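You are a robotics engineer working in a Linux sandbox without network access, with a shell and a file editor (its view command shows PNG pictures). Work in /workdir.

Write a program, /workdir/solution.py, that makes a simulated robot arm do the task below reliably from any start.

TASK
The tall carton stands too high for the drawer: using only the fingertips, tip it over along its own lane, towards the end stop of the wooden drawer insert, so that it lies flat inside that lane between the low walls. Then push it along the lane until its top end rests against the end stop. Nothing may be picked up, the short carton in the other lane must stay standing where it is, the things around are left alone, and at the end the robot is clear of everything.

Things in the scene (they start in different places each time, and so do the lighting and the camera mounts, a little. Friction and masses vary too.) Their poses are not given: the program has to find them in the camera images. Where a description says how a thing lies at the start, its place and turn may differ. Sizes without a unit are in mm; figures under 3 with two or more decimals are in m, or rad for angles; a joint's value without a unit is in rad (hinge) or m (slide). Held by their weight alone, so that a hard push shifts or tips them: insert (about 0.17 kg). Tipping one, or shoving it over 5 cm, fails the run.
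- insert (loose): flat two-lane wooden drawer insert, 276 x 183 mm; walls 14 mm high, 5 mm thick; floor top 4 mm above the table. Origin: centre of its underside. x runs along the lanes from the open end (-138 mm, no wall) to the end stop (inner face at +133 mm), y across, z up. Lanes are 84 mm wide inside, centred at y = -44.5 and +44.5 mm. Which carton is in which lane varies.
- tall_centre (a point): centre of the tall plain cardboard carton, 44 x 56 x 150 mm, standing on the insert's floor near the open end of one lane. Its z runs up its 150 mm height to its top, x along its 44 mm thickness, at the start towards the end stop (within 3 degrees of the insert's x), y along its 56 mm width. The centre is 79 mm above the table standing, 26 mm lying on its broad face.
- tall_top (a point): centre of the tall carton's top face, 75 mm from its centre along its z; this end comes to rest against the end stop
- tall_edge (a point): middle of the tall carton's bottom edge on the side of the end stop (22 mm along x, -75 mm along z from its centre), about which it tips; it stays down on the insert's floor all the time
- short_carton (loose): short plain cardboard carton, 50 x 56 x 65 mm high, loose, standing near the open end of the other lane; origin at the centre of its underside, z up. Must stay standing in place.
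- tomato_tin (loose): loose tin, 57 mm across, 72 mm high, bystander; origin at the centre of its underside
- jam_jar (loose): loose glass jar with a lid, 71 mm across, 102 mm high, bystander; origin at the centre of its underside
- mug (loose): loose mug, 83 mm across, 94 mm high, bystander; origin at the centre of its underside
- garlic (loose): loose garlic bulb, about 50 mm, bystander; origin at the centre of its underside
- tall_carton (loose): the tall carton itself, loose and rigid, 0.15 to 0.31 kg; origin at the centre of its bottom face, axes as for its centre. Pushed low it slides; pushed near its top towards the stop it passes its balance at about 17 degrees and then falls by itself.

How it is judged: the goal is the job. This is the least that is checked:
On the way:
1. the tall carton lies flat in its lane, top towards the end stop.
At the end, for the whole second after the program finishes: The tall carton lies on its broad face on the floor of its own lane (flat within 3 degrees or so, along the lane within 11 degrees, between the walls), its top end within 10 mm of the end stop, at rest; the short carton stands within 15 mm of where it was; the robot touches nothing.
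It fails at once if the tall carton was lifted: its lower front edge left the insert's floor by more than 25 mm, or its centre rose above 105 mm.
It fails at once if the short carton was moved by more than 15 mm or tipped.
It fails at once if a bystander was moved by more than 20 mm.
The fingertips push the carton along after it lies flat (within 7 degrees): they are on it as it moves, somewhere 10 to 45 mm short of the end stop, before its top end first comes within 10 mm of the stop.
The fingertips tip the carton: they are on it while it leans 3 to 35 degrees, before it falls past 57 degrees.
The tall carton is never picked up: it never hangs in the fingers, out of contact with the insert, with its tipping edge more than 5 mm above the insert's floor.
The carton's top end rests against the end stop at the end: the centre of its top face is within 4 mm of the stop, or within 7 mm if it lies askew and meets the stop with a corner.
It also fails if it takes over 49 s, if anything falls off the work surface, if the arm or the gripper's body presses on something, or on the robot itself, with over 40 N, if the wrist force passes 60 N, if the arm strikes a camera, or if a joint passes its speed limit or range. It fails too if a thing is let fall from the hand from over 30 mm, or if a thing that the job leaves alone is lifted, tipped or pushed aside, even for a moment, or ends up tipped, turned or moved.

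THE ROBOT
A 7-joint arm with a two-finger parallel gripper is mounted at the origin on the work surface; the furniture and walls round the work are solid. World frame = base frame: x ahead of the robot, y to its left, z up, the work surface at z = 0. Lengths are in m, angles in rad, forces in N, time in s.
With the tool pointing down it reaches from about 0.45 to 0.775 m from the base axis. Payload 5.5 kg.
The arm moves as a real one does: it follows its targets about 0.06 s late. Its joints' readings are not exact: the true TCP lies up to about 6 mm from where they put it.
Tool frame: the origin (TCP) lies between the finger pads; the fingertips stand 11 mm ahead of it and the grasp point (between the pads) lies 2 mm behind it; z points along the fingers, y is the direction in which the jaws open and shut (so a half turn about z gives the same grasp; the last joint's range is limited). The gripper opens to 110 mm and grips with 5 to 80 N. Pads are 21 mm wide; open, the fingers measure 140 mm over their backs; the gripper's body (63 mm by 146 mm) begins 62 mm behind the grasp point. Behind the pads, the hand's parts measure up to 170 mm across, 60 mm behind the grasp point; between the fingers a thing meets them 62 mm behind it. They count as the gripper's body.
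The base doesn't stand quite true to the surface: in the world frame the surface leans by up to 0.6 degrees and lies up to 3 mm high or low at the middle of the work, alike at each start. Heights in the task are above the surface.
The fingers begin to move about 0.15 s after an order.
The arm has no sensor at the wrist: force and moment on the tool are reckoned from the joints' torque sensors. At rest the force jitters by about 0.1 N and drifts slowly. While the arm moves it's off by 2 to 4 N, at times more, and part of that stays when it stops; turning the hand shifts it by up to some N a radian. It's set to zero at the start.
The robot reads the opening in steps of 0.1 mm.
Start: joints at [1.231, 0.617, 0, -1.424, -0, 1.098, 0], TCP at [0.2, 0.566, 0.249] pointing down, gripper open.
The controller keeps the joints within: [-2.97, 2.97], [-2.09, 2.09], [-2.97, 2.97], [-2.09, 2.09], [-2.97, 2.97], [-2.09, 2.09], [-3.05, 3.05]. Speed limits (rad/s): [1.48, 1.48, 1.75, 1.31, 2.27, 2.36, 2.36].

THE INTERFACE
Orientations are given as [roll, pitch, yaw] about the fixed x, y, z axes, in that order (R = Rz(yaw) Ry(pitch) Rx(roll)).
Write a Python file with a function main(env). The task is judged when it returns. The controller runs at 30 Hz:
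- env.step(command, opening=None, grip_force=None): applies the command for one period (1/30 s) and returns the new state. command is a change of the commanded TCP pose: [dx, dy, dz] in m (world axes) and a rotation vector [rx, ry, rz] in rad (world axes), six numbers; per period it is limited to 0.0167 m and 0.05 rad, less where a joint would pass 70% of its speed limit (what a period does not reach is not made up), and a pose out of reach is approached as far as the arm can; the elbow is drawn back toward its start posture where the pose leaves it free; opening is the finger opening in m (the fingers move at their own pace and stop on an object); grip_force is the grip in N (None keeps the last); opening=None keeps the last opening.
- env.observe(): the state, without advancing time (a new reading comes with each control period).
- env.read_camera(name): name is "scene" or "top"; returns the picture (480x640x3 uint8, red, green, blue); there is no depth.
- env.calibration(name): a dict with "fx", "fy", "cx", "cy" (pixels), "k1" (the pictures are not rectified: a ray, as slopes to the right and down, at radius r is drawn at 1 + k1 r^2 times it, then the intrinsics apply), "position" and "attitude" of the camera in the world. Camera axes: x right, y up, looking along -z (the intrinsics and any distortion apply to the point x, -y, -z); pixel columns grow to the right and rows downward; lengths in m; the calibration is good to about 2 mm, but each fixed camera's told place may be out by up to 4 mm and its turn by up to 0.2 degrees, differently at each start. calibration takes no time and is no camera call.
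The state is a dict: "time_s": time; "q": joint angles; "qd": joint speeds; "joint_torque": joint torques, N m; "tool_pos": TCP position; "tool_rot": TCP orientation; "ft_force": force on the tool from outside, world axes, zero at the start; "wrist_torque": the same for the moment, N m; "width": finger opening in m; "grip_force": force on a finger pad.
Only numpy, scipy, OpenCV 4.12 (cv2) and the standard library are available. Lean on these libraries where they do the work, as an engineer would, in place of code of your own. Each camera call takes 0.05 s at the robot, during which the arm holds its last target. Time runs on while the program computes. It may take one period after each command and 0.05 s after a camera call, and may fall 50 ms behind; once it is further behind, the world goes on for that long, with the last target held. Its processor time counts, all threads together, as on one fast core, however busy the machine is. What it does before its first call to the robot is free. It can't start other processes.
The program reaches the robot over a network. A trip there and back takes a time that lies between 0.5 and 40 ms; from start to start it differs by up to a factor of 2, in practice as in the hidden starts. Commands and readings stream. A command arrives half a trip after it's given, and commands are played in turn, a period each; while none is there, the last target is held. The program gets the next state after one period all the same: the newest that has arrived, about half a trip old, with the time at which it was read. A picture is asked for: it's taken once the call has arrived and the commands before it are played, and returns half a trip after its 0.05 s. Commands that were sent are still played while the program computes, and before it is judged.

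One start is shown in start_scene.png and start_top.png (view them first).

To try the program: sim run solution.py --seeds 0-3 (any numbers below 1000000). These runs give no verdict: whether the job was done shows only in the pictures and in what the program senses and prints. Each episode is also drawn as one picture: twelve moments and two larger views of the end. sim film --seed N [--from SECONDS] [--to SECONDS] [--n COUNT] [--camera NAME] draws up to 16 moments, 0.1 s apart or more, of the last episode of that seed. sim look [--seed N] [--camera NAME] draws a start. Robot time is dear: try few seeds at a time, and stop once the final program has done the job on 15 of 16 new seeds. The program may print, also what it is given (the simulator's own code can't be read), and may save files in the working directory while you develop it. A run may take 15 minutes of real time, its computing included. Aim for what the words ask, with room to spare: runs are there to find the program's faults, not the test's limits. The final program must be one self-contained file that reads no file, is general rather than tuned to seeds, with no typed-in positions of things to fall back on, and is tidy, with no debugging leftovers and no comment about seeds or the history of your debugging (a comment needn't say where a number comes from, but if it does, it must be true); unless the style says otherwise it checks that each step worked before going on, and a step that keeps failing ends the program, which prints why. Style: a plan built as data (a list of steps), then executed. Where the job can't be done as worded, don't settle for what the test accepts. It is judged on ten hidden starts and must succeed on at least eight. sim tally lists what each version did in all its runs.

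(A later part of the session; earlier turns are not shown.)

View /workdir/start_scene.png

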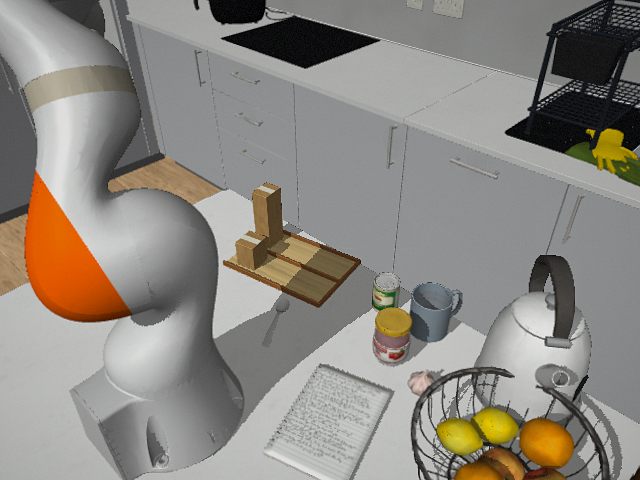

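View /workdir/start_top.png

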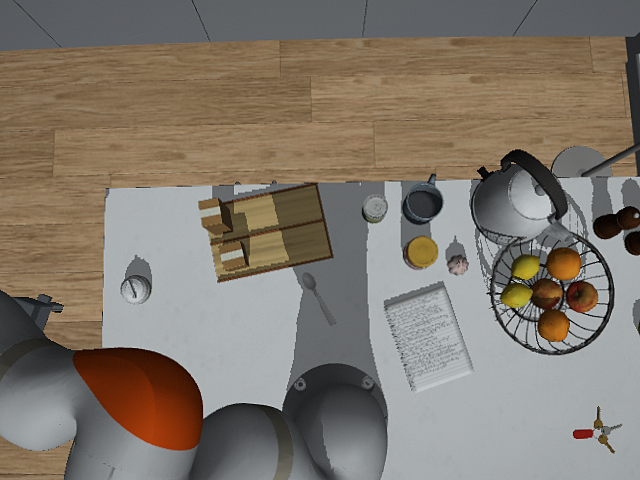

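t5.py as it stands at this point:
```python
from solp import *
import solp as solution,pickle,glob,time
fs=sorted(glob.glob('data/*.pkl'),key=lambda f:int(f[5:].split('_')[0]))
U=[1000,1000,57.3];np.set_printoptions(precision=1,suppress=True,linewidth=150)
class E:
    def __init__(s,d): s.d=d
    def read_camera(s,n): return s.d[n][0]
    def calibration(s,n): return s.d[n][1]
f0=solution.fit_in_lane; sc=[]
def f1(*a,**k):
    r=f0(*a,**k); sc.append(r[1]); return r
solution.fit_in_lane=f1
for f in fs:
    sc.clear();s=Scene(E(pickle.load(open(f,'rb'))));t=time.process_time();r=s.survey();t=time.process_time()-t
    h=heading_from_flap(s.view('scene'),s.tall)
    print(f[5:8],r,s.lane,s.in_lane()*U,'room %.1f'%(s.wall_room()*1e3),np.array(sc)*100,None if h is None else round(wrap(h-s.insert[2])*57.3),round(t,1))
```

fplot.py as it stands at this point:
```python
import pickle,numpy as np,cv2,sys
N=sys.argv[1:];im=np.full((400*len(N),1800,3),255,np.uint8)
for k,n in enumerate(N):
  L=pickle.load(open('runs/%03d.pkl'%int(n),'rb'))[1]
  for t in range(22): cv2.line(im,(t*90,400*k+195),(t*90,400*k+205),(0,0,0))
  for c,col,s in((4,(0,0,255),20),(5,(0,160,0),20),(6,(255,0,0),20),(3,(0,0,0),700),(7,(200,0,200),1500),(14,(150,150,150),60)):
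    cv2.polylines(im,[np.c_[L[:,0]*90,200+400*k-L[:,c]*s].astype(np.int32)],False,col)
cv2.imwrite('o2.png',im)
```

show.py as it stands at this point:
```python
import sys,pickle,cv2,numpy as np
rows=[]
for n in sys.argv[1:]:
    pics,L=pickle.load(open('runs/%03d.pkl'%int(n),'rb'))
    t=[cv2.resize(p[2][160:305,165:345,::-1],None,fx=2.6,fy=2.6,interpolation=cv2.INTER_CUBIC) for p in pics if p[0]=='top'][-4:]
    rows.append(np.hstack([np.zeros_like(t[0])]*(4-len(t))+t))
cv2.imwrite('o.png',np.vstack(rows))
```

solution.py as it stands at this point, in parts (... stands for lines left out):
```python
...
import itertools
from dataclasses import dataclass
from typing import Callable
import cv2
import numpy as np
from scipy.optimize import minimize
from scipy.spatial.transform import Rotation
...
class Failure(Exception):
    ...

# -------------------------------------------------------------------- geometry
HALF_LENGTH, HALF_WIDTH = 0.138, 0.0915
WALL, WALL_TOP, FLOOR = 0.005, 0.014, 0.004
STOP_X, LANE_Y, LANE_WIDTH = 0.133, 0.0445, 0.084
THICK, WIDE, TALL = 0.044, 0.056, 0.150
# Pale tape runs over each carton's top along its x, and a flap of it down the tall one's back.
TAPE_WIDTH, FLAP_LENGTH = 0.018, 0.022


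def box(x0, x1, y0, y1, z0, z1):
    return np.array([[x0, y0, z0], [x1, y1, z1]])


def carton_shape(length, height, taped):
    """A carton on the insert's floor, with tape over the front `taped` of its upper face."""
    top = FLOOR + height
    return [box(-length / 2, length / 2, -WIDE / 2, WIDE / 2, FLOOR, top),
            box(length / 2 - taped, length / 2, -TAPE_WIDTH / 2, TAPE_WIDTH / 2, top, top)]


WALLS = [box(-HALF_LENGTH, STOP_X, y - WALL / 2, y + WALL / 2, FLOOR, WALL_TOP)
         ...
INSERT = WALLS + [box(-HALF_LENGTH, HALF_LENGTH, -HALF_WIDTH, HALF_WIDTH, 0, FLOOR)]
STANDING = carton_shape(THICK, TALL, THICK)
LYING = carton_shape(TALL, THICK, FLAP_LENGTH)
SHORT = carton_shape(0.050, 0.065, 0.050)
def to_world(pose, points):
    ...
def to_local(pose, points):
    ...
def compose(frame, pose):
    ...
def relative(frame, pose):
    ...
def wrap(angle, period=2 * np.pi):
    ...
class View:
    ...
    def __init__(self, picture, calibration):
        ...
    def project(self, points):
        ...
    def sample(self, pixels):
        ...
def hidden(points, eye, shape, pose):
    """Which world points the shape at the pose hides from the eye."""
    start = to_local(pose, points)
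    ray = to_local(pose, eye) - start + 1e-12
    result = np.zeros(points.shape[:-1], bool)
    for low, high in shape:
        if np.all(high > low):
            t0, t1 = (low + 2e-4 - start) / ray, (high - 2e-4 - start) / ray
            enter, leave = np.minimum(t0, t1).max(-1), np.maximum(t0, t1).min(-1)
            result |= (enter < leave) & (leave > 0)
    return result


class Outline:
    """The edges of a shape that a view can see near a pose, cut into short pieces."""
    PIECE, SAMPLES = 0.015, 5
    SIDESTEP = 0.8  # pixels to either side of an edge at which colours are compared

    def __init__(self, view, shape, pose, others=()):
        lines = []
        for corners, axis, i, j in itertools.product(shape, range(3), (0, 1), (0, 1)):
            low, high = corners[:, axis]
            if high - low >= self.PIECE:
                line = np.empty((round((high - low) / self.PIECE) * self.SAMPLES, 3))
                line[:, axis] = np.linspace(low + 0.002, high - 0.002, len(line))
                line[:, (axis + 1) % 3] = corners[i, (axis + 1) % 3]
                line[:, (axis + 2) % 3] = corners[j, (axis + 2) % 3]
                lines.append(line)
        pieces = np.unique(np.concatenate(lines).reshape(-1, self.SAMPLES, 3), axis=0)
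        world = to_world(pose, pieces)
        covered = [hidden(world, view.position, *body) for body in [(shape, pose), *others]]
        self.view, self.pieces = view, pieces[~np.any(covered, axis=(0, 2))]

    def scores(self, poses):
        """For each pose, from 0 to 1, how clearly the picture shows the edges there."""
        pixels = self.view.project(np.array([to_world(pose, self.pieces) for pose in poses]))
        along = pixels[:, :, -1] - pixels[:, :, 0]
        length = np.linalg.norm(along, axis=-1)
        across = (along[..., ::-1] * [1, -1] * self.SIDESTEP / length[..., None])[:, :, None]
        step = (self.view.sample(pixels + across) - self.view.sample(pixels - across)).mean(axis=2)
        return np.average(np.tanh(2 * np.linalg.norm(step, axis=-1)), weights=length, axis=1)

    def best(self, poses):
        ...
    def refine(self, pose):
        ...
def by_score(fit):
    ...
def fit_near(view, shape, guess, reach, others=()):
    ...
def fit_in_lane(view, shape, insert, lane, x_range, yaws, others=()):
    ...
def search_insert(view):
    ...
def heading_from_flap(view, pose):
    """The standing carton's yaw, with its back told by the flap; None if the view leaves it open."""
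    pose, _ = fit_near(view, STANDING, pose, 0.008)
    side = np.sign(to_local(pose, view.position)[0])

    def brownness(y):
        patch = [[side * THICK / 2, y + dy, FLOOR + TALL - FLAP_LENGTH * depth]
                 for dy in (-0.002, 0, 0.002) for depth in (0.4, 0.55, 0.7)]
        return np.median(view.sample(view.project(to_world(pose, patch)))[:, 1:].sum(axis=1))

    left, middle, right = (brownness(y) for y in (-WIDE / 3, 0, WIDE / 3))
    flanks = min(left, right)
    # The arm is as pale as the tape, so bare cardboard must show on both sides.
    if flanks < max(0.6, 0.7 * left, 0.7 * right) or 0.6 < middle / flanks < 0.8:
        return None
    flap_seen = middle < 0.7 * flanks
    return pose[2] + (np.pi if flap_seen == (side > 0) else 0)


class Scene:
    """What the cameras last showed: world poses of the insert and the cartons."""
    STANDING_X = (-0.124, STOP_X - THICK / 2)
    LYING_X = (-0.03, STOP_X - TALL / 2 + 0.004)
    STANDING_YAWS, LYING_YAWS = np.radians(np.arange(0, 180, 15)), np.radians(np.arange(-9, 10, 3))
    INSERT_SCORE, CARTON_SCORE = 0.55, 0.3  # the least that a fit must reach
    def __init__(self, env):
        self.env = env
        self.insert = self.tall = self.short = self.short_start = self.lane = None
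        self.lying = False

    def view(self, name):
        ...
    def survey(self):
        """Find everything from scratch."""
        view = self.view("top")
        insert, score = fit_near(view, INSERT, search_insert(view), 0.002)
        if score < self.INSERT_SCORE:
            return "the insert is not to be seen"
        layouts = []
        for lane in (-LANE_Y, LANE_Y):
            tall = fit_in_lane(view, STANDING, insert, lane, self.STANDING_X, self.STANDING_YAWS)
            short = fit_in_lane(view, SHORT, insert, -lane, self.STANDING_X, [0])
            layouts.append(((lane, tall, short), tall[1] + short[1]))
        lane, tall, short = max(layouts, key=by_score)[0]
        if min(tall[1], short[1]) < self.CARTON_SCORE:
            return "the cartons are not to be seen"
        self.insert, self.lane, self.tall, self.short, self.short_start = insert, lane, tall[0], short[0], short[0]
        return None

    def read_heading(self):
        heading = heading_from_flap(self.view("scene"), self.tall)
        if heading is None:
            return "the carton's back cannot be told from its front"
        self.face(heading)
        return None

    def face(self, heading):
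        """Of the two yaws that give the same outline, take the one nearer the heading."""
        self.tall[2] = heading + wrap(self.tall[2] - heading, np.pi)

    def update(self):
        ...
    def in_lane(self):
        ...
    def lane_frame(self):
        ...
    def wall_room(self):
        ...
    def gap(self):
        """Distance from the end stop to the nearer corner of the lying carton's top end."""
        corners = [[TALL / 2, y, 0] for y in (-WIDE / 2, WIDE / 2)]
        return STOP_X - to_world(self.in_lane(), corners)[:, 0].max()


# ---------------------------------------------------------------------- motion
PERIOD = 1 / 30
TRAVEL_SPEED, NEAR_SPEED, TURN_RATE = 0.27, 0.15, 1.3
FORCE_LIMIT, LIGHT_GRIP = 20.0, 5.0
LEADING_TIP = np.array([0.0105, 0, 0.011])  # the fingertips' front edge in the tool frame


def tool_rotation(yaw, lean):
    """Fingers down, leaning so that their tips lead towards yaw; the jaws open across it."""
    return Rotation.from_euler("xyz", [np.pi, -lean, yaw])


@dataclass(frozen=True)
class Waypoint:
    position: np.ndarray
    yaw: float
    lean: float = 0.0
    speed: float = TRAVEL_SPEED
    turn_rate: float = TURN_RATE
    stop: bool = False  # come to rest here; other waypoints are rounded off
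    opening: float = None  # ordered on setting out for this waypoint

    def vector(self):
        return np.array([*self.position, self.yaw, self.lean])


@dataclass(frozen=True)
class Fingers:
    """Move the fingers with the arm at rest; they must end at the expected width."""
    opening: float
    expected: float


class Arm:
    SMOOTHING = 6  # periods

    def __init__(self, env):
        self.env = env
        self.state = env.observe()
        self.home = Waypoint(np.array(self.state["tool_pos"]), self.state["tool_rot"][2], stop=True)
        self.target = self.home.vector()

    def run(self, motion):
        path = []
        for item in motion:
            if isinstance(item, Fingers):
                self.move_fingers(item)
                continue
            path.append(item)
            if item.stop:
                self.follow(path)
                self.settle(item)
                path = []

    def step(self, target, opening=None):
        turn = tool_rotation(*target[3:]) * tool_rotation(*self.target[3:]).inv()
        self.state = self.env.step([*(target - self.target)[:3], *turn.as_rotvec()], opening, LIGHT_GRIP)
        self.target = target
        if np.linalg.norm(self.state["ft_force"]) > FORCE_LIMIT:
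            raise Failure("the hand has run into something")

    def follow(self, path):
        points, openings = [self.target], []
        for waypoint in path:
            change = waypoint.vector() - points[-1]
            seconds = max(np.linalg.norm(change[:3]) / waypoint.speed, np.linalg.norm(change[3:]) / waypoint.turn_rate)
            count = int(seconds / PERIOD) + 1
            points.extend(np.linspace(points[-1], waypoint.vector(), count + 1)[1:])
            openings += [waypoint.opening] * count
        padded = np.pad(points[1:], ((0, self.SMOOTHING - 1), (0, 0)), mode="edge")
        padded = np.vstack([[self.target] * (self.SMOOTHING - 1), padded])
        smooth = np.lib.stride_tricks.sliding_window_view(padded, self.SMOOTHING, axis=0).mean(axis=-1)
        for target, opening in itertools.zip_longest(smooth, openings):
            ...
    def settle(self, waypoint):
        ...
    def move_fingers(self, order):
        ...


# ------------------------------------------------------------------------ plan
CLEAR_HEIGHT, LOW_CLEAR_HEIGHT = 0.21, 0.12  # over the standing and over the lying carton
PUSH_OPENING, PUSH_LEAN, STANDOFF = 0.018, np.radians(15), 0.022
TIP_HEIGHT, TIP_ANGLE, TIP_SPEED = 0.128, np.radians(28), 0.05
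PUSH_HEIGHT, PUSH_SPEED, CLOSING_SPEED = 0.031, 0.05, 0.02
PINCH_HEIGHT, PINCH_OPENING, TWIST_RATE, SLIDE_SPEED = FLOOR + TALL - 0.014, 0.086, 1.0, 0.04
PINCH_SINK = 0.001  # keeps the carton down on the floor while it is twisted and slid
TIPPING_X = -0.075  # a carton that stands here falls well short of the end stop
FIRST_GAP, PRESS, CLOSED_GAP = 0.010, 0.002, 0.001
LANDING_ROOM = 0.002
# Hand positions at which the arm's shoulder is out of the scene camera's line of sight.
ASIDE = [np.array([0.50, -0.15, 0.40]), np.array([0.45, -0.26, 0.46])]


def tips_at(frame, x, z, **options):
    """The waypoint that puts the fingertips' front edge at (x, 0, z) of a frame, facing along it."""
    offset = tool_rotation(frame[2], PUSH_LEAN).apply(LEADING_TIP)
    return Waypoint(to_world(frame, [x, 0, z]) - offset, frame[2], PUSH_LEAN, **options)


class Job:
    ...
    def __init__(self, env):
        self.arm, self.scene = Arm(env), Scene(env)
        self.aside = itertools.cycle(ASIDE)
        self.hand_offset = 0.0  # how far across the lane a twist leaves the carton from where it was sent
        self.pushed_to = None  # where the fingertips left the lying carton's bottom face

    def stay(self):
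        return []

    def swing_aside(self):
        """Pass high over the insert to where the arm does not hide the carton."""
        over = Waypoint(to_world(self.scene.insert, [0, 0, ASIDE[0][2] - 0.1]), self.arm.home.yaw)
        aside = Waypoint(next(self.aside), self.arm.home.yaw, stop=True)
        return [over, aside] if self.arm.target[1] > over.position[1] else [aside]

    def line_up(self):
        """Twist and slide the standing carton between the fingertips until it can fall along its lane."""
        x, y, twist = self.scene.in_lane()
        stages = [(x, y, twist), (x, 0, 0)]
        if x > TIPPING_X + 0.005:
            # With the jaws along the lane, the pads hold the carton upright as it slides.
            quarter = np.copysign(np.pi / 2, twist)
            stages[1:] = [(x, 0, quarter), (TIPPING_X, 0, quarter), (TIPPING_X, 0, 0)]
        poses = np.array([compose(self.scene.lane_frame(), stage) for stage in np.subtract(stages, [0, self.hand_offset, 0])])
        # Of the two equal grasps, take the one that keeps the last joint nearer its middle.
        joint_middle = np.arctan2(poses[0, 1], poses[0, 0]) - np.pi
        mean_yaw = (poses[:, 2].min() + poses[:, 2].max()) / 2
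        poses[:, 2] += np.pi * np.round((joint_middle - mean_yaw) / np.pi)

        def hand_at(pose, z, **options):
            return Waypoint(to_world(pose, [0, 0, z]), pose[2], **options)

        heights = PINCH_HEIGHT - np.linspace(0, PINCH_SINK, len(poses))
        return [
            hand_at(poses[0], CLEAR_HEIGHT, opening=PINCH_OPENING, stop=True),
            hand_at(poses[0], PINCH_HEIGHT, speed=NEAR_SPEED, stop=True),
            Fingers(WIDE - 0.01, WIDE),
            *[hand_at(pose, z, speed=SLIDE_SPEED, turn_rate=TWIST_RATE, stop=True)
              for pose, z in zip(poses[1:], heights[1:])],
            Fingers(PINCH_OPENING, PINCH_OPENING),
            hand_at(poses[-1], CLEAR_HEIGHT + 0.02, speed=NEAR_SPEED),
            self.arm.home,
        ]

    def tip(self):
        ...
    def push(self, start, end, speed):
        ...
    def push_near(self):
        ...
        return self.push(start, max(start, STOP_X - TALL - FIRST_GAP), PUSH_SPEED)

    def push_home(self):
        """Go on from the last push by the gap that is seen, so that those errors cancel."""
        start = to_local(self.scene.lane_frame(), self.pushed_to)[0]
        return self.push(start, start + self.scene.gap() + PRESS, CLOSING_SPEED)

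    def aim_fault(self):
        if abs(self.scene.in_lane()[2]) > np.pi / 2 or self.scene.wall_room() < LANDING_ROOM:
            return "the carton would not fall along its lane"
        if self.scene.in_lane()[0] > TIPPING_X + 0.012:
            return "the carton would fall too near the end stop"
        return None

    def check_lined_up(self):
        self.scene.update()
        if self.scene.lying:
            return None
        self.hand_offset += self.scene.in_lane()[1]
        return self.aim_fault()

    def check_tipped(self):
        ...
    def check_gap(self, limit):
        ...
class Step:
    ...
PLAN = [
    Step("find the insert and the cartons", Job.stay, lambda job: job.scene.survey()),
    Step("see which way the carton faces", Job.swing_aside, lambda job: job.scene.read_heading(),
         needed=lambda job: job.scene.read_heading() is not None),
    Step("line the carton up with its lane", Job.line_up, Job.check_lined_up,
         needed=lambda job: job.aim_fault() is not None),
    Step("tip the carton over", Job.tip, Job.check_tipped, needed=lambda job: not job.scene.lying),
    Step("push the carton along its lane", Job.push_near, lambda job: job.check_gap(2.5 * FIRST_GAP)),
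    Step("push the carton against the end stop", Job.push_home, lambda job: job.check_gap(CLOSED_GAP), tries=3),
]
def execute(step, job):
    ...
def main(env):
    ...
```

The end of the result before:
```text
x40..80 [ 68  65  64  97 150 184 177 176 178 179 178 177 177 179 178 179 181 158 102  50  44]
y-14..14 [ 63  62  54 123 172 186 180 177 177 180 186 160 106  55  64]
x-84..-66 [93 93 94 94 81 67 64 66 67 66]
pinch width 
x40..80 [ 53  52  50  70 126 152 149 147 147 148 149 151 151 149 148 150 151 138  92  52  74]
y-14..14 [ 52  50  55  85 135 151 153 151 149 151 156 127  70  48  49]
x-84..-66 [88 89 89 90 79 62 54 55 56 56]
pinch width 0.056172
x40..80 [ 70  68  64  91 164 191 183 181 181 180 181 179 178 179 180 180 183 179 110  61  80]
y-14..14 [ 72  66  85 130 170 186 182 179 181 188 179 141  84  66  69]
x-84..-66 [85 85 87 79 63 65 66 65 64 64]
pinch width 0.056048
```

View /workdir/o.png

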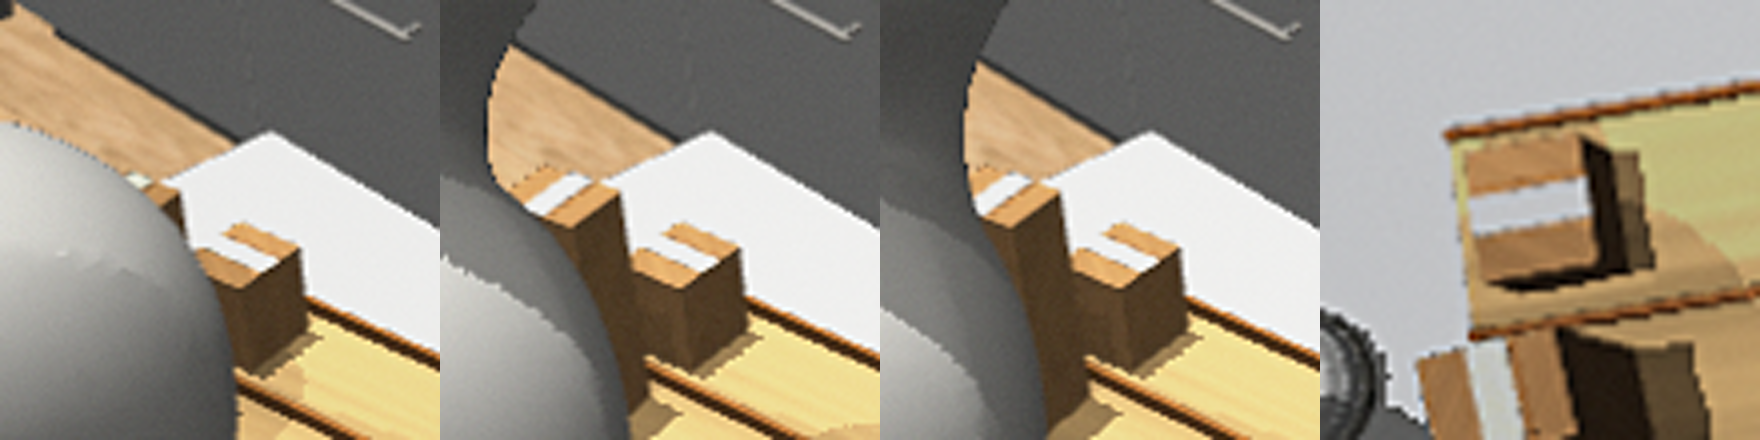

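```bash
cd /workdir; python3 - <<'E'
s=open('solution.py').read()
def rep(a,b):
    global s
    assert s.count(a)==1,a
    s=s.replace(a,b)
rep('0.018, 0.022\n\n\ndef box','0.017, 0.028\n\n\ndef box')
rep('STANDING_X = (-0.124, STOP_X - THICK / 2)','STANDING_X = (-0.124, 0.02)')
rep('LYING_X = (-0.03,','LYING_X = (-0.035,')
a=s.index('    def __init__(self, view, shape, pose, others=()):'); b=s.index('    def scores')
s=s[:a]+'''    TAPE_WEIGHT = 3  # the tape stands out in any light, and nothing else looks like it

    def __init__(self, view, shape, pose, others=()):
        lines = []
        for corners, axis, i, j in itertools.product(shape, range(3), (0, 1), (0, 1)):
            low, high = corners[:, axis]
            if high - low >= self.PIECE:
                line = np.empty((round((high - low) / self.PIECE) * self.SAMPLES, 4))
                line[:, axis] = np.linspace(low + 0.002, high - 0.002, len(line))
                line[:, (axis + 1) % 3] = corners[i, (axis + 1) % 3]
                line[:, (axis + 2) % 3] = corners[j, (axis + 2) % 3]
                line[:, 3] = 1 if is_solid(corners) else self.TAPE_WEIGHT
                lines.append(line)
        pieces = np.unique(np.concatenate(lines).reshape(-1, self.SAMPLES, 4), axis=0)
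        world = to_world(pose, pieces[..., :3])
        covered = [hidden(world, view.position, *body) for body in [(shape, pose), *others]]
        pieces = pieces[~np.any(covered, axis=(0, 2))]
        self.view, self.pieces, self.weights = view, pieces[..., :3], pieces[:, 0, 3]

'''+s[b:]
rep('compared\n\n    TAPE_W','compared\n    TAPE_W')
rep('weights=length, axis=1','weights=length * self.weights, axis=1')
rep('''    for low, high in shape:
        if np.all(high > low):
            t0, t1 = (low + 2e-4 - start) / ray, (high - 2e-4 - start) / ray
            enter, leave = np.minimum(t0, t1).max(-1), np.maximum(t0, t1).min(-1)
            result |= (enter < leave) & (leave > 0)
''','''    for low, high in filter(is_solid, shape):
        t0, t1 = (low + 2e-4 - start) / ray, (high - 2e-4 - start) / ray
        enter, leave = np.minimum(t0, t1).max(-1), np.maximum(t0, t1).min(-1)
        result |= (enter < leave) & (leave > 0)
''')
rep('''def carton_shape(''','''def is_solid(corners):
    """Tape is a box without thickness."""
    return np.all(corners[1] > corners[0])


def carton_shape(''')
rep('for depth in (0.4, 0.55, 0.7)','for depth in (0.35, 0.5, 0.65)')
rep('        self.lying = False\n','        self.lying = self.heading_known = False\n')
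rep('''        self.face(heading)
        return None''','''        self.face(heading)
        self.heading_known = True
        return None''')
rep('''        self.tall[2] = heading + wrap''','''        self.tall[2] = heading + wrap''')
rep('''self.short_start = insert, lane, tall[0], short[0], short[0]
''','''self.short_start = insert, lane, tall[0], short[0], short[0]
        self.face(insert[2])
''')
rep('TRAVEL_SPEED, NEAR_SPEED, TURN_RATE = 0.27, 0.15, 1.3','TRAVEL_SPEED, NEAR_SPEED, TURN_RATE = 0.33, 0.15, 1.3')
a=s.index('    def swing_aside('); b=s.index('    def tip(')
s=s[:a]+'''    def swing_aside(self):
        """Pass high over the insert to where the arm does not hide the carton."""
        over = Waypoint(to_world(self.scene.insert, [0, 0, ASIDE[2] - 0.1]), self.arm.home.yaw)
        aside = Waypoint(ASIDE, self.arm.home.yaw, stop=True)
        return [over, aside] if self.arm.target[1] > over.position[1] else [aside]

    def line_up(self):
        """Turn and walk the standing carton between the fingertips until it can fall along its lane."""
        stages = walking_stages(*self.scene.in_lane()) - [0, self.hand_offset, 0]
        poses = np.array([compose(self.scene.lane_frame(), stage) for stage in stages])
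        # Of the two equal hand turns, take the one that keeps the last joint nearer its middle.
        joint_middle = np.arctan2(poses[0, 1], poses[0, 0]) - np.pi
        mean_yaw = (poses[:, 2].min() + poses[:, 2].max()) / 2
        poses[:, 2] += np.pi * np.round((joint_middle - mean_yaw) / np.pi)

        def hand_at(pose, z, **options):
            return Waypoint(to_world(pose, [0, 0, z]), pose[2], **options)

        return [
            hand_at(poses[0], CLEAR_HEIGHT, opening=STRADDLE_OPENING, stop=True),
            hand_at(poses[0], STRADDLE_HEIGHT, speed=NEAR_SPEED, stop=True),
            Fingers(WIDE - 0.01, expected=WIDE),
            Fingers(WIDE + SLACK, expected=WIDE),
            *[hand_at(pose, STRADDLE_HEIGHT, speed=CLOSING_SPEED, turn_rate=TWIST_RATE, stop=True)
              for pose in poses[1:]],
            Fingers(STRADDLE_OPENING, expected=STRADDLE_OPENING),
            hand_at(poses[-1], CLEAR_HEIGHT + 0.02, speed=NEAR_SPEED),
            self.arm.home if self.scene.heading_known else Waypoint(ASIDE, self.arm.home.yaw, stop=True),
        ]

'''+s[b:]
a=s.index('PINCH_HEIGHT, PINCH'); b=s.index('def tips_at')
s=s[:a]+'''STRADDLE_HEIGHT, STRADDLE_OPENING = FLOOR + TALL - 0.014, 0.086
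SLACK = 0.0007  # the fingertips steer the standing carton without gripping it, so the floor carries it
TWIST_RATE, WIGGLE, WALK_PER_RADIAN = 1.1, np.radians(25), 0.010
TIPPING_X = -0.066  # a carton that stands here falls about 30 mm short of the end stop
LANDING_ROOM = 0.002
FIRST_GAP, PRESS, CLOSED_GAP = 0.010, 0.002, 0.001
ASIDE = np.array([0.50, -0.15, 0.40])  # with the hand here, the arm hides least from the scene camera


def walking_stages(x, y, twist):
    """Poses in the lane that take the standing carton to its middle line, facing the stop with room to fall.

    Dragged by its top, the carton would lean and take the insert along. While it is being turned
    it slides with little force, so it is moved only then, and turned to and fro if it has far to go.
    """
    way = min(0, TIPPING_X - x)
    yaws = [twist, 0]
    crosswise = np.copysign(np.pi / 2, twist)
    while np.abs(np.diff(yaws)).sum() * WALK_PER_RADIAN < -way:
        yaws.insert(-1, crosswise + np.copysign(WIGGLE, crosswise - yaws[-2]))
    turned = np.cumsum(np.abs(np.diff(yaws)))
    return np.array([(x, y, twist), *[(x + way * t / turned[-1], 0, yaw) for t, yaw in zip(turned, yaws[1:])]])


'''+s[b:]
rep('''        self.aside = itertools.cycle(ASIDE)
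''','')
rep('TIPPING_X + 0.012','TIPPING_X + 0.008')
a=s.index('@dataclass(frozen=True)\nclass Step'); b=s.index('def main')
s=s[:a]+'''@dataclass(frozen=True)
class Step:
    name: str
    motion: Callable
    check: Callable
    needed: Callable = lambda job: True
    tries: int = 2
    deferrable: bool = False  # if it fails, a later step makes up for it


def heading_unseen(job):
    return not job.scene.heading_known and job.scene.read_heading() is not None


LINE_UP = Step("line the carton up with its lane", Job.line_up, Job.check_lined_up,
               needed=lambda job: job.aim_fault() is not None)
PLAN = [
    Step("find the insert and the cartons", Job.stay, lambda job: job.scene.survey()),
    Step("see which way the carton faces", Job.swing_aside, lambda job: job.scene.read_heading(),
         needed=heading_unseen, tries=1, deferrable=True),
    LINE_UP,
    Step("see which way the lined-up carton faces", Job.swing_aside, lambda job: job.scene.read_heading(),
         needed=heading_unseen),
    LINE_UP,
    Step("tip the carton over", Job.tip, Job.check_tipped, needed=lambda job: not job.scene.lying),
    Step("push the carton along its lane", Job.push_near, lambda job: job.check_gap(2.5 * FIRST_GAP)),
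    Step("push the carton against the end stop", Job.push_home, lambda job: job.check_gap(CLOSED_GAP), tries=3),
]


def execute(step, job):
    for _ in range(step.tries):
        job.arm.run(step.motion(job))
        fault = step.check(job)
        if not fault:
            return
        print(f"{step.name}: {fault}")
    if not step.deferrable:
        raise Failure(fault)


'''+s[b:]
rep('''    def aim_fault(self):
''','''    def aim_fault(self):
        if self.scene.lying:
            return None
''')
rep('''        if self.scene.lying:
            return None
        self.hand_offset''','''        self.hand_offset''')
open('solution.py','w').write(s)
E
cat > t9.py <<'E'
import sys,pickle,solution
from solution import *
U=[1000,1000,57.3];np.set_printoptions(precision=1,suppress=True,linewidth=150)
class E:
    def __init__(s,p): s.p=p;s.i=-1
    def read_camera(s,n): s.i+=1;return s.p[s.i][2]
    def calibration(s,n): return s.p[s.i][3]
f0=solution.fit_in_lane; sc=[]
def f1(*a,**k):
    r=f0(*a,**k); sc.append(r[1]); return r
solution.fit_in_lane=f1
ims=[]
for n in sys.argv[1:]:
    P=[p for p in pickle.load(open('runs/%03d.pkl'%int(n),'rb'))[0] if p[0]=='top'];s=Scene(E(P));s.survey();print(n,s.in_lane()*U,np.array(sc)*100);row=[]
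    for p in P[1:]:
        sc.clear();s.update();print('   ',s.lying,s.in_lane()*U,'gap %.1f'%(s.gap()*1e3),np.array(sc)*100)
        v=View(p[2],p[3]);x,y=(v.project(np.array([*s.insert[:2],.03]))-[80,55]).astype(int);k=3
        im=cv2.resize(p[2][y:y+110,x:x+156,::-1],None,fx=k,fy=k,interpolation=cv2.INTER_CUBIC)
        o=Outline(v,LYING if s.lying else STANDING,s.tall)
        for q in v.project(to_world(s.tall,o.pieces[:,::2].reshape(-1,3))): im[tuple(((q-[x,y]+.5)*k-.5).round().astype(int)[::-1].clip(0,[329,467]))]=(0,255,0)
        row.append(im)
    sc.clear();ims.append(np.hstack(([row[0]*0]*4+row)[-4:]))
cv2.imwrite('o.png',np.vstack(ims))
E
OMP_NUM_THREADS=1 python3 t9.py 0 1 2 3; sed 's/^    flanks = min(left, right)/    flanks = min(left, right); print("ratio %5.2f"%(middle\/flanks),end=" ")/' solution.py > solp.py;OMP_NUM_THREADS=1 python3 t5.py; python3 -c "
from solution import *
np.set_printoptions(precision=0,suppress=True)
for a in((-.025,0,-97),(-.061,0,-173),(-.04,0,178),(-.05,0,2),(-.09,.003,2)): print((walking_stages(a[0],a[1],np.radians(a[2]))*[1e3,1e3,57.3]).tolist().__len__(),walking_stages(a[0],a[1],np.radians(a[2]))[:,2]*57.3)"
```

View /workdir/o.png

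```text
0 [-104.4    2.8    2.2] [60.3 48.4 71.5 73.2]
    True [-10.6   5.9   1.2] gap 68.0 [68.4 33.5]
    True [51.3  1.7 -0.7] gap 6.4 [68.6]
    True [58.8  1.6 -0.5] gap -1.1 [71.7]
1 [-80.2   3.7 -89.2] [60.9 39.4 69.8 74.1]
    False [-82.4  -3.3   0.1] gap 140.4 [33.6 71.8]
    True [11.4 -2.  -0.2] gap 46.5 [71.5 32.1]
    True [45.9 -2.6 -0.7] gap 11.8 [71.7]
    True [59.2 -2.8 -0.6] gap -1.5 [75.6]
2 [-24.8   2.1  82.3] [49.  23.2 52.4 60.4]
    False [-64.3   3.   -5.2] gap 120.0 [23.9 54.9]
    True [29.3 -3.9 -5.5] gap 26.3 [40.7 27.1]
    True [29.4 -3.9 -5.4] gap 26.3 [42.]
    True [56.4 -1.1 -3.3] gap 0.1 [42.5]
    True [57.4 -1.2 -3.1] gap -0.8 [43.7]
3 [-61.1  -0.4   7.1] [51.2 61.  64.5 64.1]
    False [-60.7   7.1  -3.3] gap 117.3 [28.8 67.7]
    False [-68.8  -2.7  -1.3] gap 126.2 [29.2 65.4]
    True [27.5 -5.1 -2.5] gap 29.3 [55.1 32. ]
    True [48.7 -2.9 -1.1] gap 8.8 [55.8]
    True [59.1 -2.7 -0.7] gap -1.4 [57.9]
ratio  0.99 0_1 None 0.0445 [-104.5    2.7    1.8] room 6.0 [60.3 48.3 71.3 73.1] 4 3.6
ratio  0.20 1_1 None 0.0445 [-80.1   3.8 -89.3] room -126.6 [60.9 39.2 69.8 73.8] 90 3.6
ratio  1.03 2_1 None -0.0445 [-84.3  -3.4  -0.5] room 9.1 [70.7 71.7 60.4 60.4] -2 3.2
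ratio  1.01 3_1 None 0.0445 [-99.5   1.2  -2.7] room 7.1 [62.3 68.3 75.6 75.7] -3 3.0
ratio  1.03 4_1 None 0.0445 [-86.4   0.6  -2.1] room 8.3 [66.  64.7 73.6 84.6] -3 3.4
ratio  5.60 5_1 None -0.0445 [-104.    -1.    -1.9] room 7.3 [79.8 77.8 63.2 71.3] None 3.0
ratio  1.03 6_1 None -0.0445 [-76.7   0.7  -2.1] room 8.4 [64.7 69.5 41.9 56.2] -2 3.5
ratio  0.99 7_1 None 0.0445 [-88.4  -0.6   1.9] room 9.0 [61.1 63.5 71.7 75.9] -1 3.2
ratio  1.49 8_1 None -0.0445 [-84.8   3.2   0.9] room 8.0 [74.4 77.4 66.  65.2] None 3.7
ratio  1.02 9_1 None -0.0445 [-80.4  -1.1  -1. ] room 9.8 [76.3 79.1 58.7 69.8] 2 3.2
ratio  1.01 10_ None -0.0445 [-103.7    3.1   -2.5] room 9.6 [72.4 71.4 60.7 67. ] -4 3.4
ratio  1.01 11_ None 0.0445 [-94.9   3.9   2.7] room 2.1 [52.7 42.2 61.2 67.1] 0 3.0
ratio  0.26 12_ None 0.0445 [-96.3  -6.  -90. ] room -136.0 [42.7 26.4 62.  58.6] 88 3.2
ratio  0.82 13_ None -0.0445 [-74.8  -1.8 -75.2] room -133.3 [65.3 68.9 56.9 35. ] None 3.2
ratio  0.18 14_ None 0.0445 [-87.4  -0.6 -84.1] room -132.5 [62.4 35.7 75.7 76.6] 95 3.1
ratio  0.97 15_ None 0.0445 [-80.5   1.  -88.2] room -129.8 [55.5 32.9 72.8 71.6] -95 3.1
ratio  0.18 16_ None -0.0445 [-65.6   6.9 -87.3] room -124.3 [73.6 72.9 51.2 42.2] 89 2.4
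ratio  0.08 17_ None 0.0445 [-87.5  -0.5 -82.7] room -132.7 [53.5 33.4 67.1 68.3] 97 2.6
ratio  1.22 18_ None -0.0445 [-97.3   6.6  82.4] room -138.8 [81.4 78.2 63.  39.4] None 2.7
ratio  1.87 19_ None -0.0445 [-94.1  -3.4   0.2] room 10.7 [74.7 74.5 62.6 69.1] None 3.1
ratio  0.99 20_ None -0.0445 [-94.3  -3.7   1.8] room 11.0 [68.  69.2 58.5 59.3] 2 2.9
ratio  1.00 21_ None 0.0445 [-101.1   -0.1   -0.6] room 12.2 [60.5 48.2 72.  74.4] 1 3.5
ratio  1.00 22_ None 0.0445 [-90.1   0.4  -1. ] room 11.5 [62.  66.  71.3 76.6] 1 2.6
ratio  1.03 23_ None 0.0445 [-86.3  -3.3   0. ] room 10.7 [51.6 63.2 69.1 63.9] 1 2.7
ratio  0.99 24_ None 0.0445 [-52.1  -2.1  78.4] room -130.0 [53.  30.2 67.  65.1] -104 2.2
ratio  1.08 25_ None -0.0445 [-101.2    1.6    0.3] room 11.6 [71.2 70.7 41.9 64.4] None 2.6
ratio  0.10 26_ None 0.0445 [-61.   -0.4   7.1] room -6.7 [51.  60.8 64.5 64.1] -171 2.1
ratio  1.00 27_ None 0.0445 [-89.   -2.   -1.5] room 7.5 [52.6 36.7 57.5 64.9] -1 2.5
ratio  5.12 28_ None -0.0445 [-100.4   -3.9   -1.3] room 6.1 [63.8 64.1 39.5 56.9] None 3.1
ratio  1.02 29_ None -0.0445 [-89.7  -0.1   1. ] room 11.0 [70.4 70.3 53.5 61.6] None 2.9
ratio  1.01 30_ None -0.0445 [-102.9   -2.1    1.1] room 12.3 [67.9 68.8 45.3 61.7] -6 2.5
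ratio -0.06 31_ None 0.0445 [-93.5   0.7  71.8] room -130.8 [54.6 29.6 72.  73.5] 69 2.6
ratio  1.01 32_ None 0.0445 [-96.4  -1.   -2.1] room 6.7 [48.1 56.2 61.3 57.2] -3 2.3
ratio  1.00 33_ None 0.0445 [-24.8   2.2  82.5] room -134.4 [49.1 23.2 52.2 60.3] -98 3.1
ratio  1.00 34_ None -0.0445 [-77.1  -0.3  75.3] room -131.2 [84.2 79.1 68.1 40.3] None 3.3
ratio  1.02 35_ None -0.0445 [-92.4   4.9 -86.6] room -126.5 [80.7 75.7 62.2 41.2] None 3.7
ratio  0.30 36_ None 0.0445 [-74.5  -5.2  78.4] room -127.0 [67.5 38.8 80.8 79.8] 77 3.8
ratio  0.14 37_ None -0.0445 [-86.1  -5.7 -89.8] room -135.8 [70.4 68.9 47.1 34.7] 90 3.3
ratio  0.11 38_ None 0.0445 [-83.9  -0.3   2.2] room 7.9 [59.1 63.6 70.9 73.4] -180 3.7
ratio  1.00 39_ None -0.0445 [-82.9  -3.3   2.1] room 11.0 [67.  61.8 42.9 60.3] 3 3.2
ratio  3.04 40_ None -0.0445 [-73.2  -1.2  81.1] room -131.1 [75.2 76.1 47.1 37.1] None 3.5
ratio  1.00 41_ None 0.0445 [-100.5    0.8   -1.1] room 11.6 [51.7 60.7 68.4 66.6] -3 3.0
ratio  1.01 42_ None -0.0445 [-93.4  -2.9  -0.2] room 10.6 [73.8 75.1 56.3 66.9] 3 3.5
ratio  1.01 43_ None -0.0445 [-99.4   3.3   1. ] room 7.7 [70.6 70.1 61.7 64.5] 1 3.9
6 [ -97.  -65. -115.  -65. -115.    0.]
2 [-173.    0.]
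2 [178.   0.]
3 [  2. 115.   0.]
2 [2. 0.]
```

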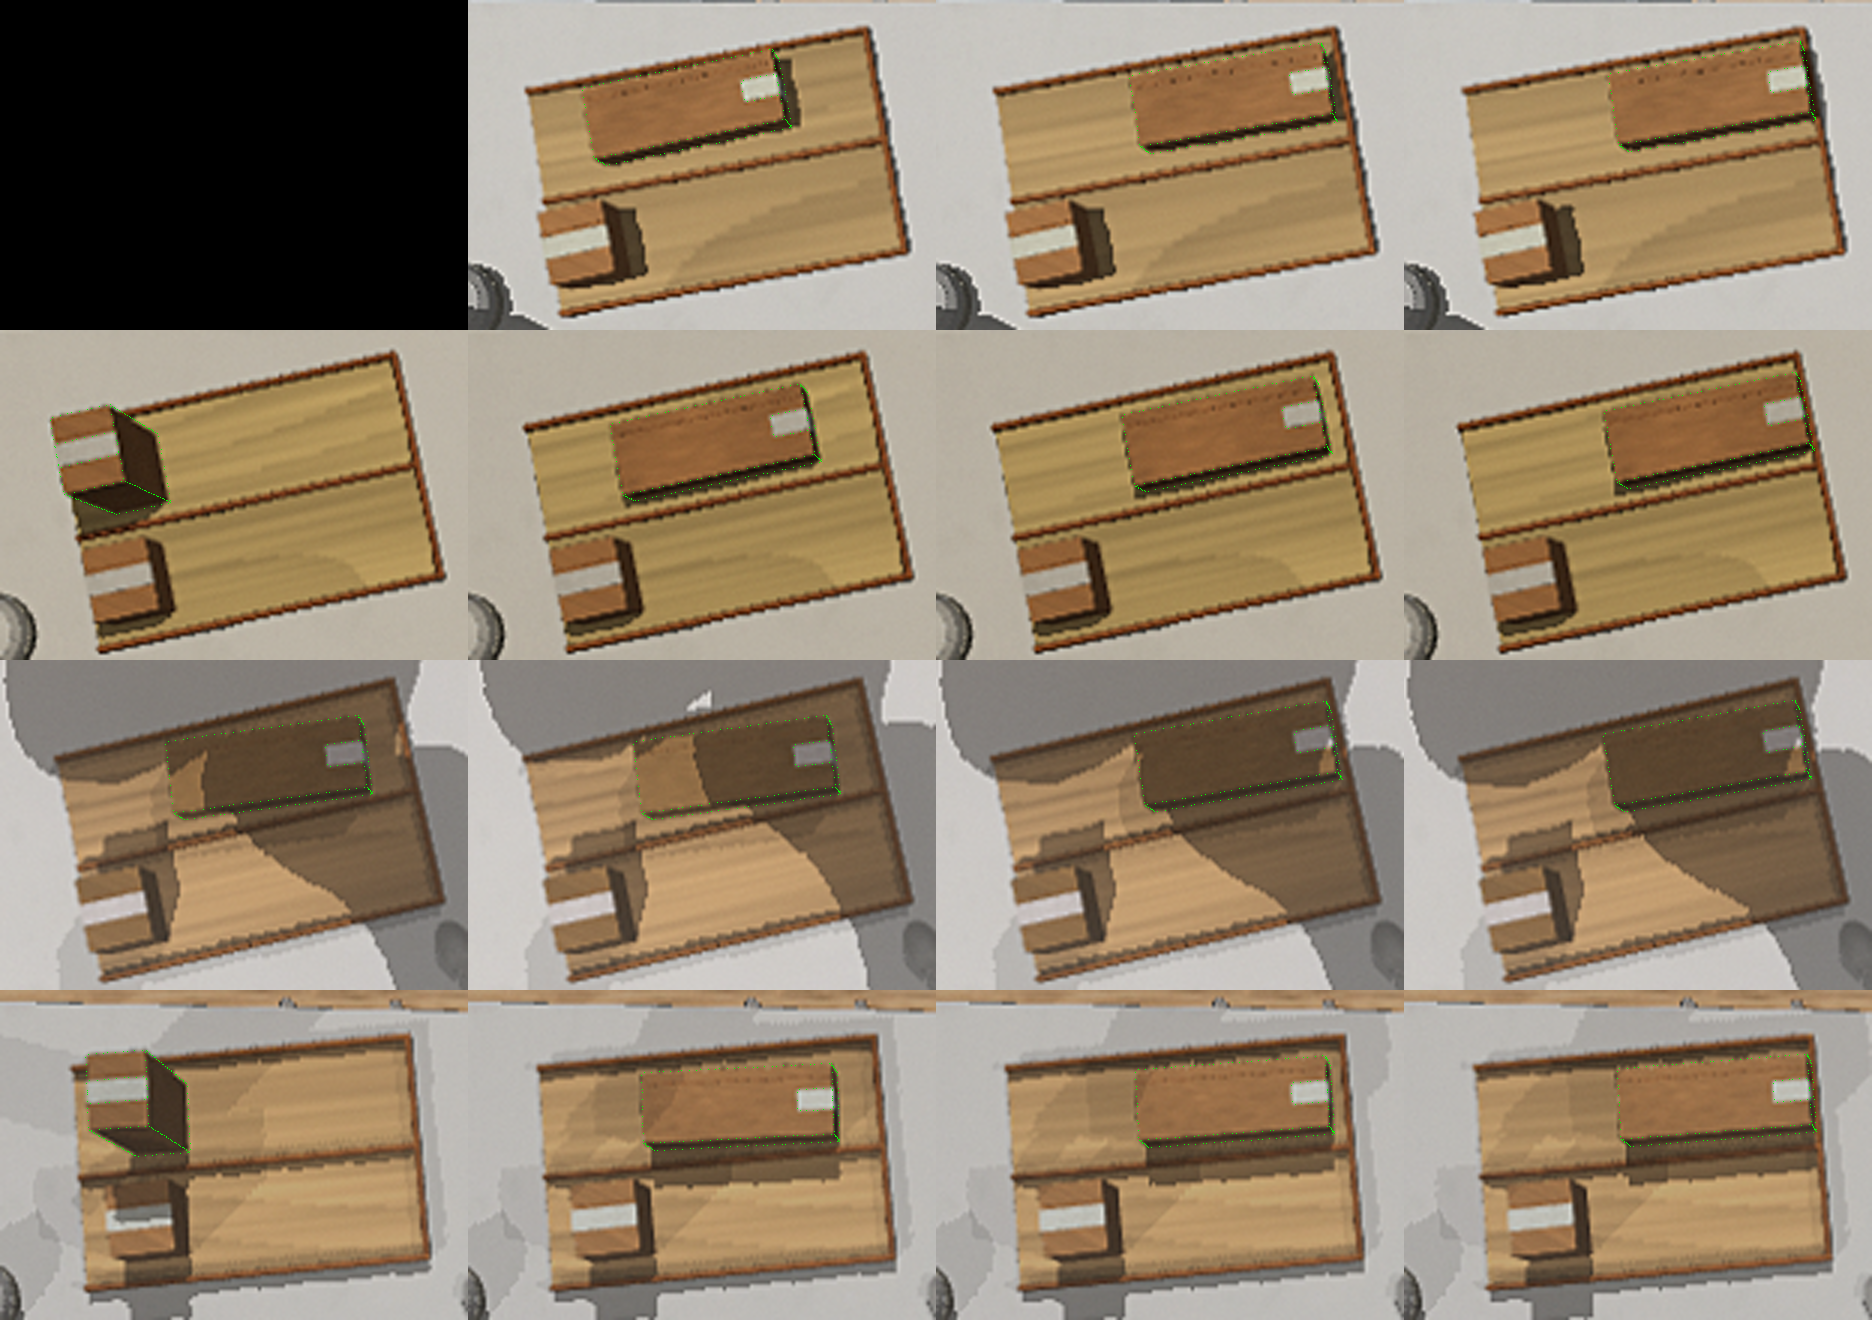

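```bash
cd /workdir; python3 - <<'E'
s=open('solution.py').read()
def rep(a,b):
    global s
    assert s.count(a)==1,a
    s=s.replace(a,b)
rep('''    crosswise = np.copysign(np.pi / 2, twist)
    while np.abs(np.diff(yaws)).sum() * WALK_PER_RADIAN < -way:
        yaws.insert(-1, crosswise + np.copysign(WIGGLE, crosswise - yaws[-2]))
''','''    square = twist - wrap(twist, np.pi / 2)
    while np.abs(np.diff(yaws)).sum() * WALK_PER_RADIAN < np.hypot(way, y):
        yaws.insert(-1, square + np.copysign(WIGGLE, square - yaws[-2]))
''')
rep('FIRST_GAP, PRESS, CLOSED_GAP = 0.010','FIRST_GAP, PRESS, CLOSED_GAP = 0.013')
rep('2.5 * FIRST_GAP','2 * FIRST_GAP')
open('solution.py','w').write(s)
E
cat solution.py devtail.py > dev.py; for s in 90 68 103; do sim run dev.py --seeds $s; done; python3 fplot.py 5 6 7
```

View /workdir/o2.png

```text
seed 90: ran (31.92 s, 2.36 s of it while the program computed)
  peaks (forces smoothed over 0.04 s; joint_speed as a share of its limit): {'wrist_N': 4.55, 'joint_speed': 0.46}
  printed:
    survey t=0.0 cpu=4.9 ins [404.3 201.2 -78.4] lane 1.0 tall [-24.8   2.1  82.3] stand room -134.3  short 0.0
    read_heading t=0.0 cpu=0.1 ins [404.3 201.2 -78.4] lane 1.0 tall [-24.8   2.1 -97.7] stand room -130.1  short 0.0
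    update t=12.9 cpu=2.5 ins [404.2 201.1 -78.5] lane 1.0 tall [-61.3   0.6  -2.4] stand room 7.6  short 0.0
    update t=19.2 cpu=2.2 ins [404.4 200.9 -78.5] lane 1.0 tall [32.5 -3.3 -3.3] lying room 6.4 gap 24.0 short 0.0
    update t=24.8 cpu=0.7 ins [404.3 200.8 -78.5] lane 1.0 tall [51.6 -1.2 -1.4] lying room 11.0 gap 5.7 short 0.2
    update t=30.4 cpu=0.7 ins [404.5 200.2 -78.7] lane 1.0 tall [58.9 -0.6 -0.8] lying room 12.3 gap -1.3 short 0.7
    Done: the carton lies in its lane against the end stop.
    runs/005.pkl max|q| [1.27 0.87 0.29 1.82 0.24 1.16 1.11]
seed 90 drawn, picture: /workdir/pics/film_52_90.png
1 run
seed 68: ran (29.31 s, 1.98 s of it while the program computed)
  peaks (forces smoothed over 0.04 s; joint_speed as a share of its limit): {'wrist_N': 4.59, 'joint_speed': 0.44}
  printed:
    survey t=0.0 cpu=4.4 ins [423.5 231.8 -86.8] lane 1.0 tall [-61.1  -0.4   7.1] stand room -6.6  short 0.0
    read_heading t=0.0 cpu=0.1 ins [423.5 231.8 -86.8] lane 1.0 tall [ -61.1   -0.4 -172.9] stand room -7.4  short 0.0
    update t=10.3 cpu=2.1 ins [423.6 232.3 -86.6] lane 1.0 tall [-69.7   4.9  -3.2] stand room 9.3  short 0.0
    update t=16.5 cpu=2.0 ins [423.7 231.6 -86.8] lane 1.0 tall [27.9  0.7 -3.7] lying room 8.6 gap 28.4 short 0.0
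    update t=22.0 cpu=0.6 ins [423.7 231.6 -86.8] lane 1.0 tall [45.5  2.7 -2.2] lying room 8.5 gap 11.5 short 0.0
    update t=27.8 cpu=0.8 ins [423.9 231.4 -86.9] lane 1.0 tall [58.6  3.2 -1. ] lying room 9.5 gap -1.1 short 0.5
    Done: the carton lies in its lane against the end stop.
    runs/006.pkl max|q| [1.25 0.95 0.45 1.66 0.32 1.27 1.8 ]
seed 68 drawn, picture: /workdir/pics/film_53_68.png
1 run
seed 103: ran (15.12 s, 1.65 s of it while the program computed)
  peaks (forces smoothed over 0.04 s; joint_speed as a share of its limit): {'wrist_N': 4.0, 'joint_speed': 0.58}
  printed:
    survey t=0.0 cpu=3.4 ins [344.7 252.9 -81. ] lane -1.0 tall [-92.5   4.8 -86.8] stand room -126.5  short 0.0
    read_heading t=0.0 cpu=0.1 ins [344.7 252.9 -81. ] lane -1.0 tall [-92.5   4.8 -86.8] stand room -126.5  short 0.0
    read_heading t=4.1 cpu=0.1 ins [344.7 252.9 -81. ] lane -1.0 tall [-92.5   4.8 -86.8] stand room -126.5  short 0.0
    see which way the carton faces: the carton's back cannot be told from its front
    update t=12.5 cpu=1.8 ins [344.7 252.6 -81. ] lane -1.0 tall [-100.8   -0.    -4. ] stand room 2.2  short 0.0
    read_heading t=12.5 cpu=0.1 ins [344.7 252.6 -81. ] lane -1.0 tall [-100.8   -0.    -4. ] stand room 2.2  short 0.0
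    read_heading t=13.4 cpu=0.1 ins [344.7 252.6 -81. ] lane -1.0 tall [-100.8   -0.    -4. ] stand room 2.2  short 0.0
    see which way the lined-up carton faces: the carton's back cannot be told from its front
    read_heading t=13.7 cpu=0.1 ins [344.7 252.6 -81. ] lane -1.0 tall [-100.8   -0.    -4. ] stand room 2.2  short 0.0
    see which way the lined-up carton faces: the carton's back cannot be told from its front
    Gave up at 'see which way the lined-up carton faces': the carton's back cannot be told from its front.
    runs/007.pkl max|q| [1.23 0.62 0.38 2.01 0.25 1.36 1.62]
seed 103 drawn, picture: /workdir/pics/film_54_103.png
1 run
```

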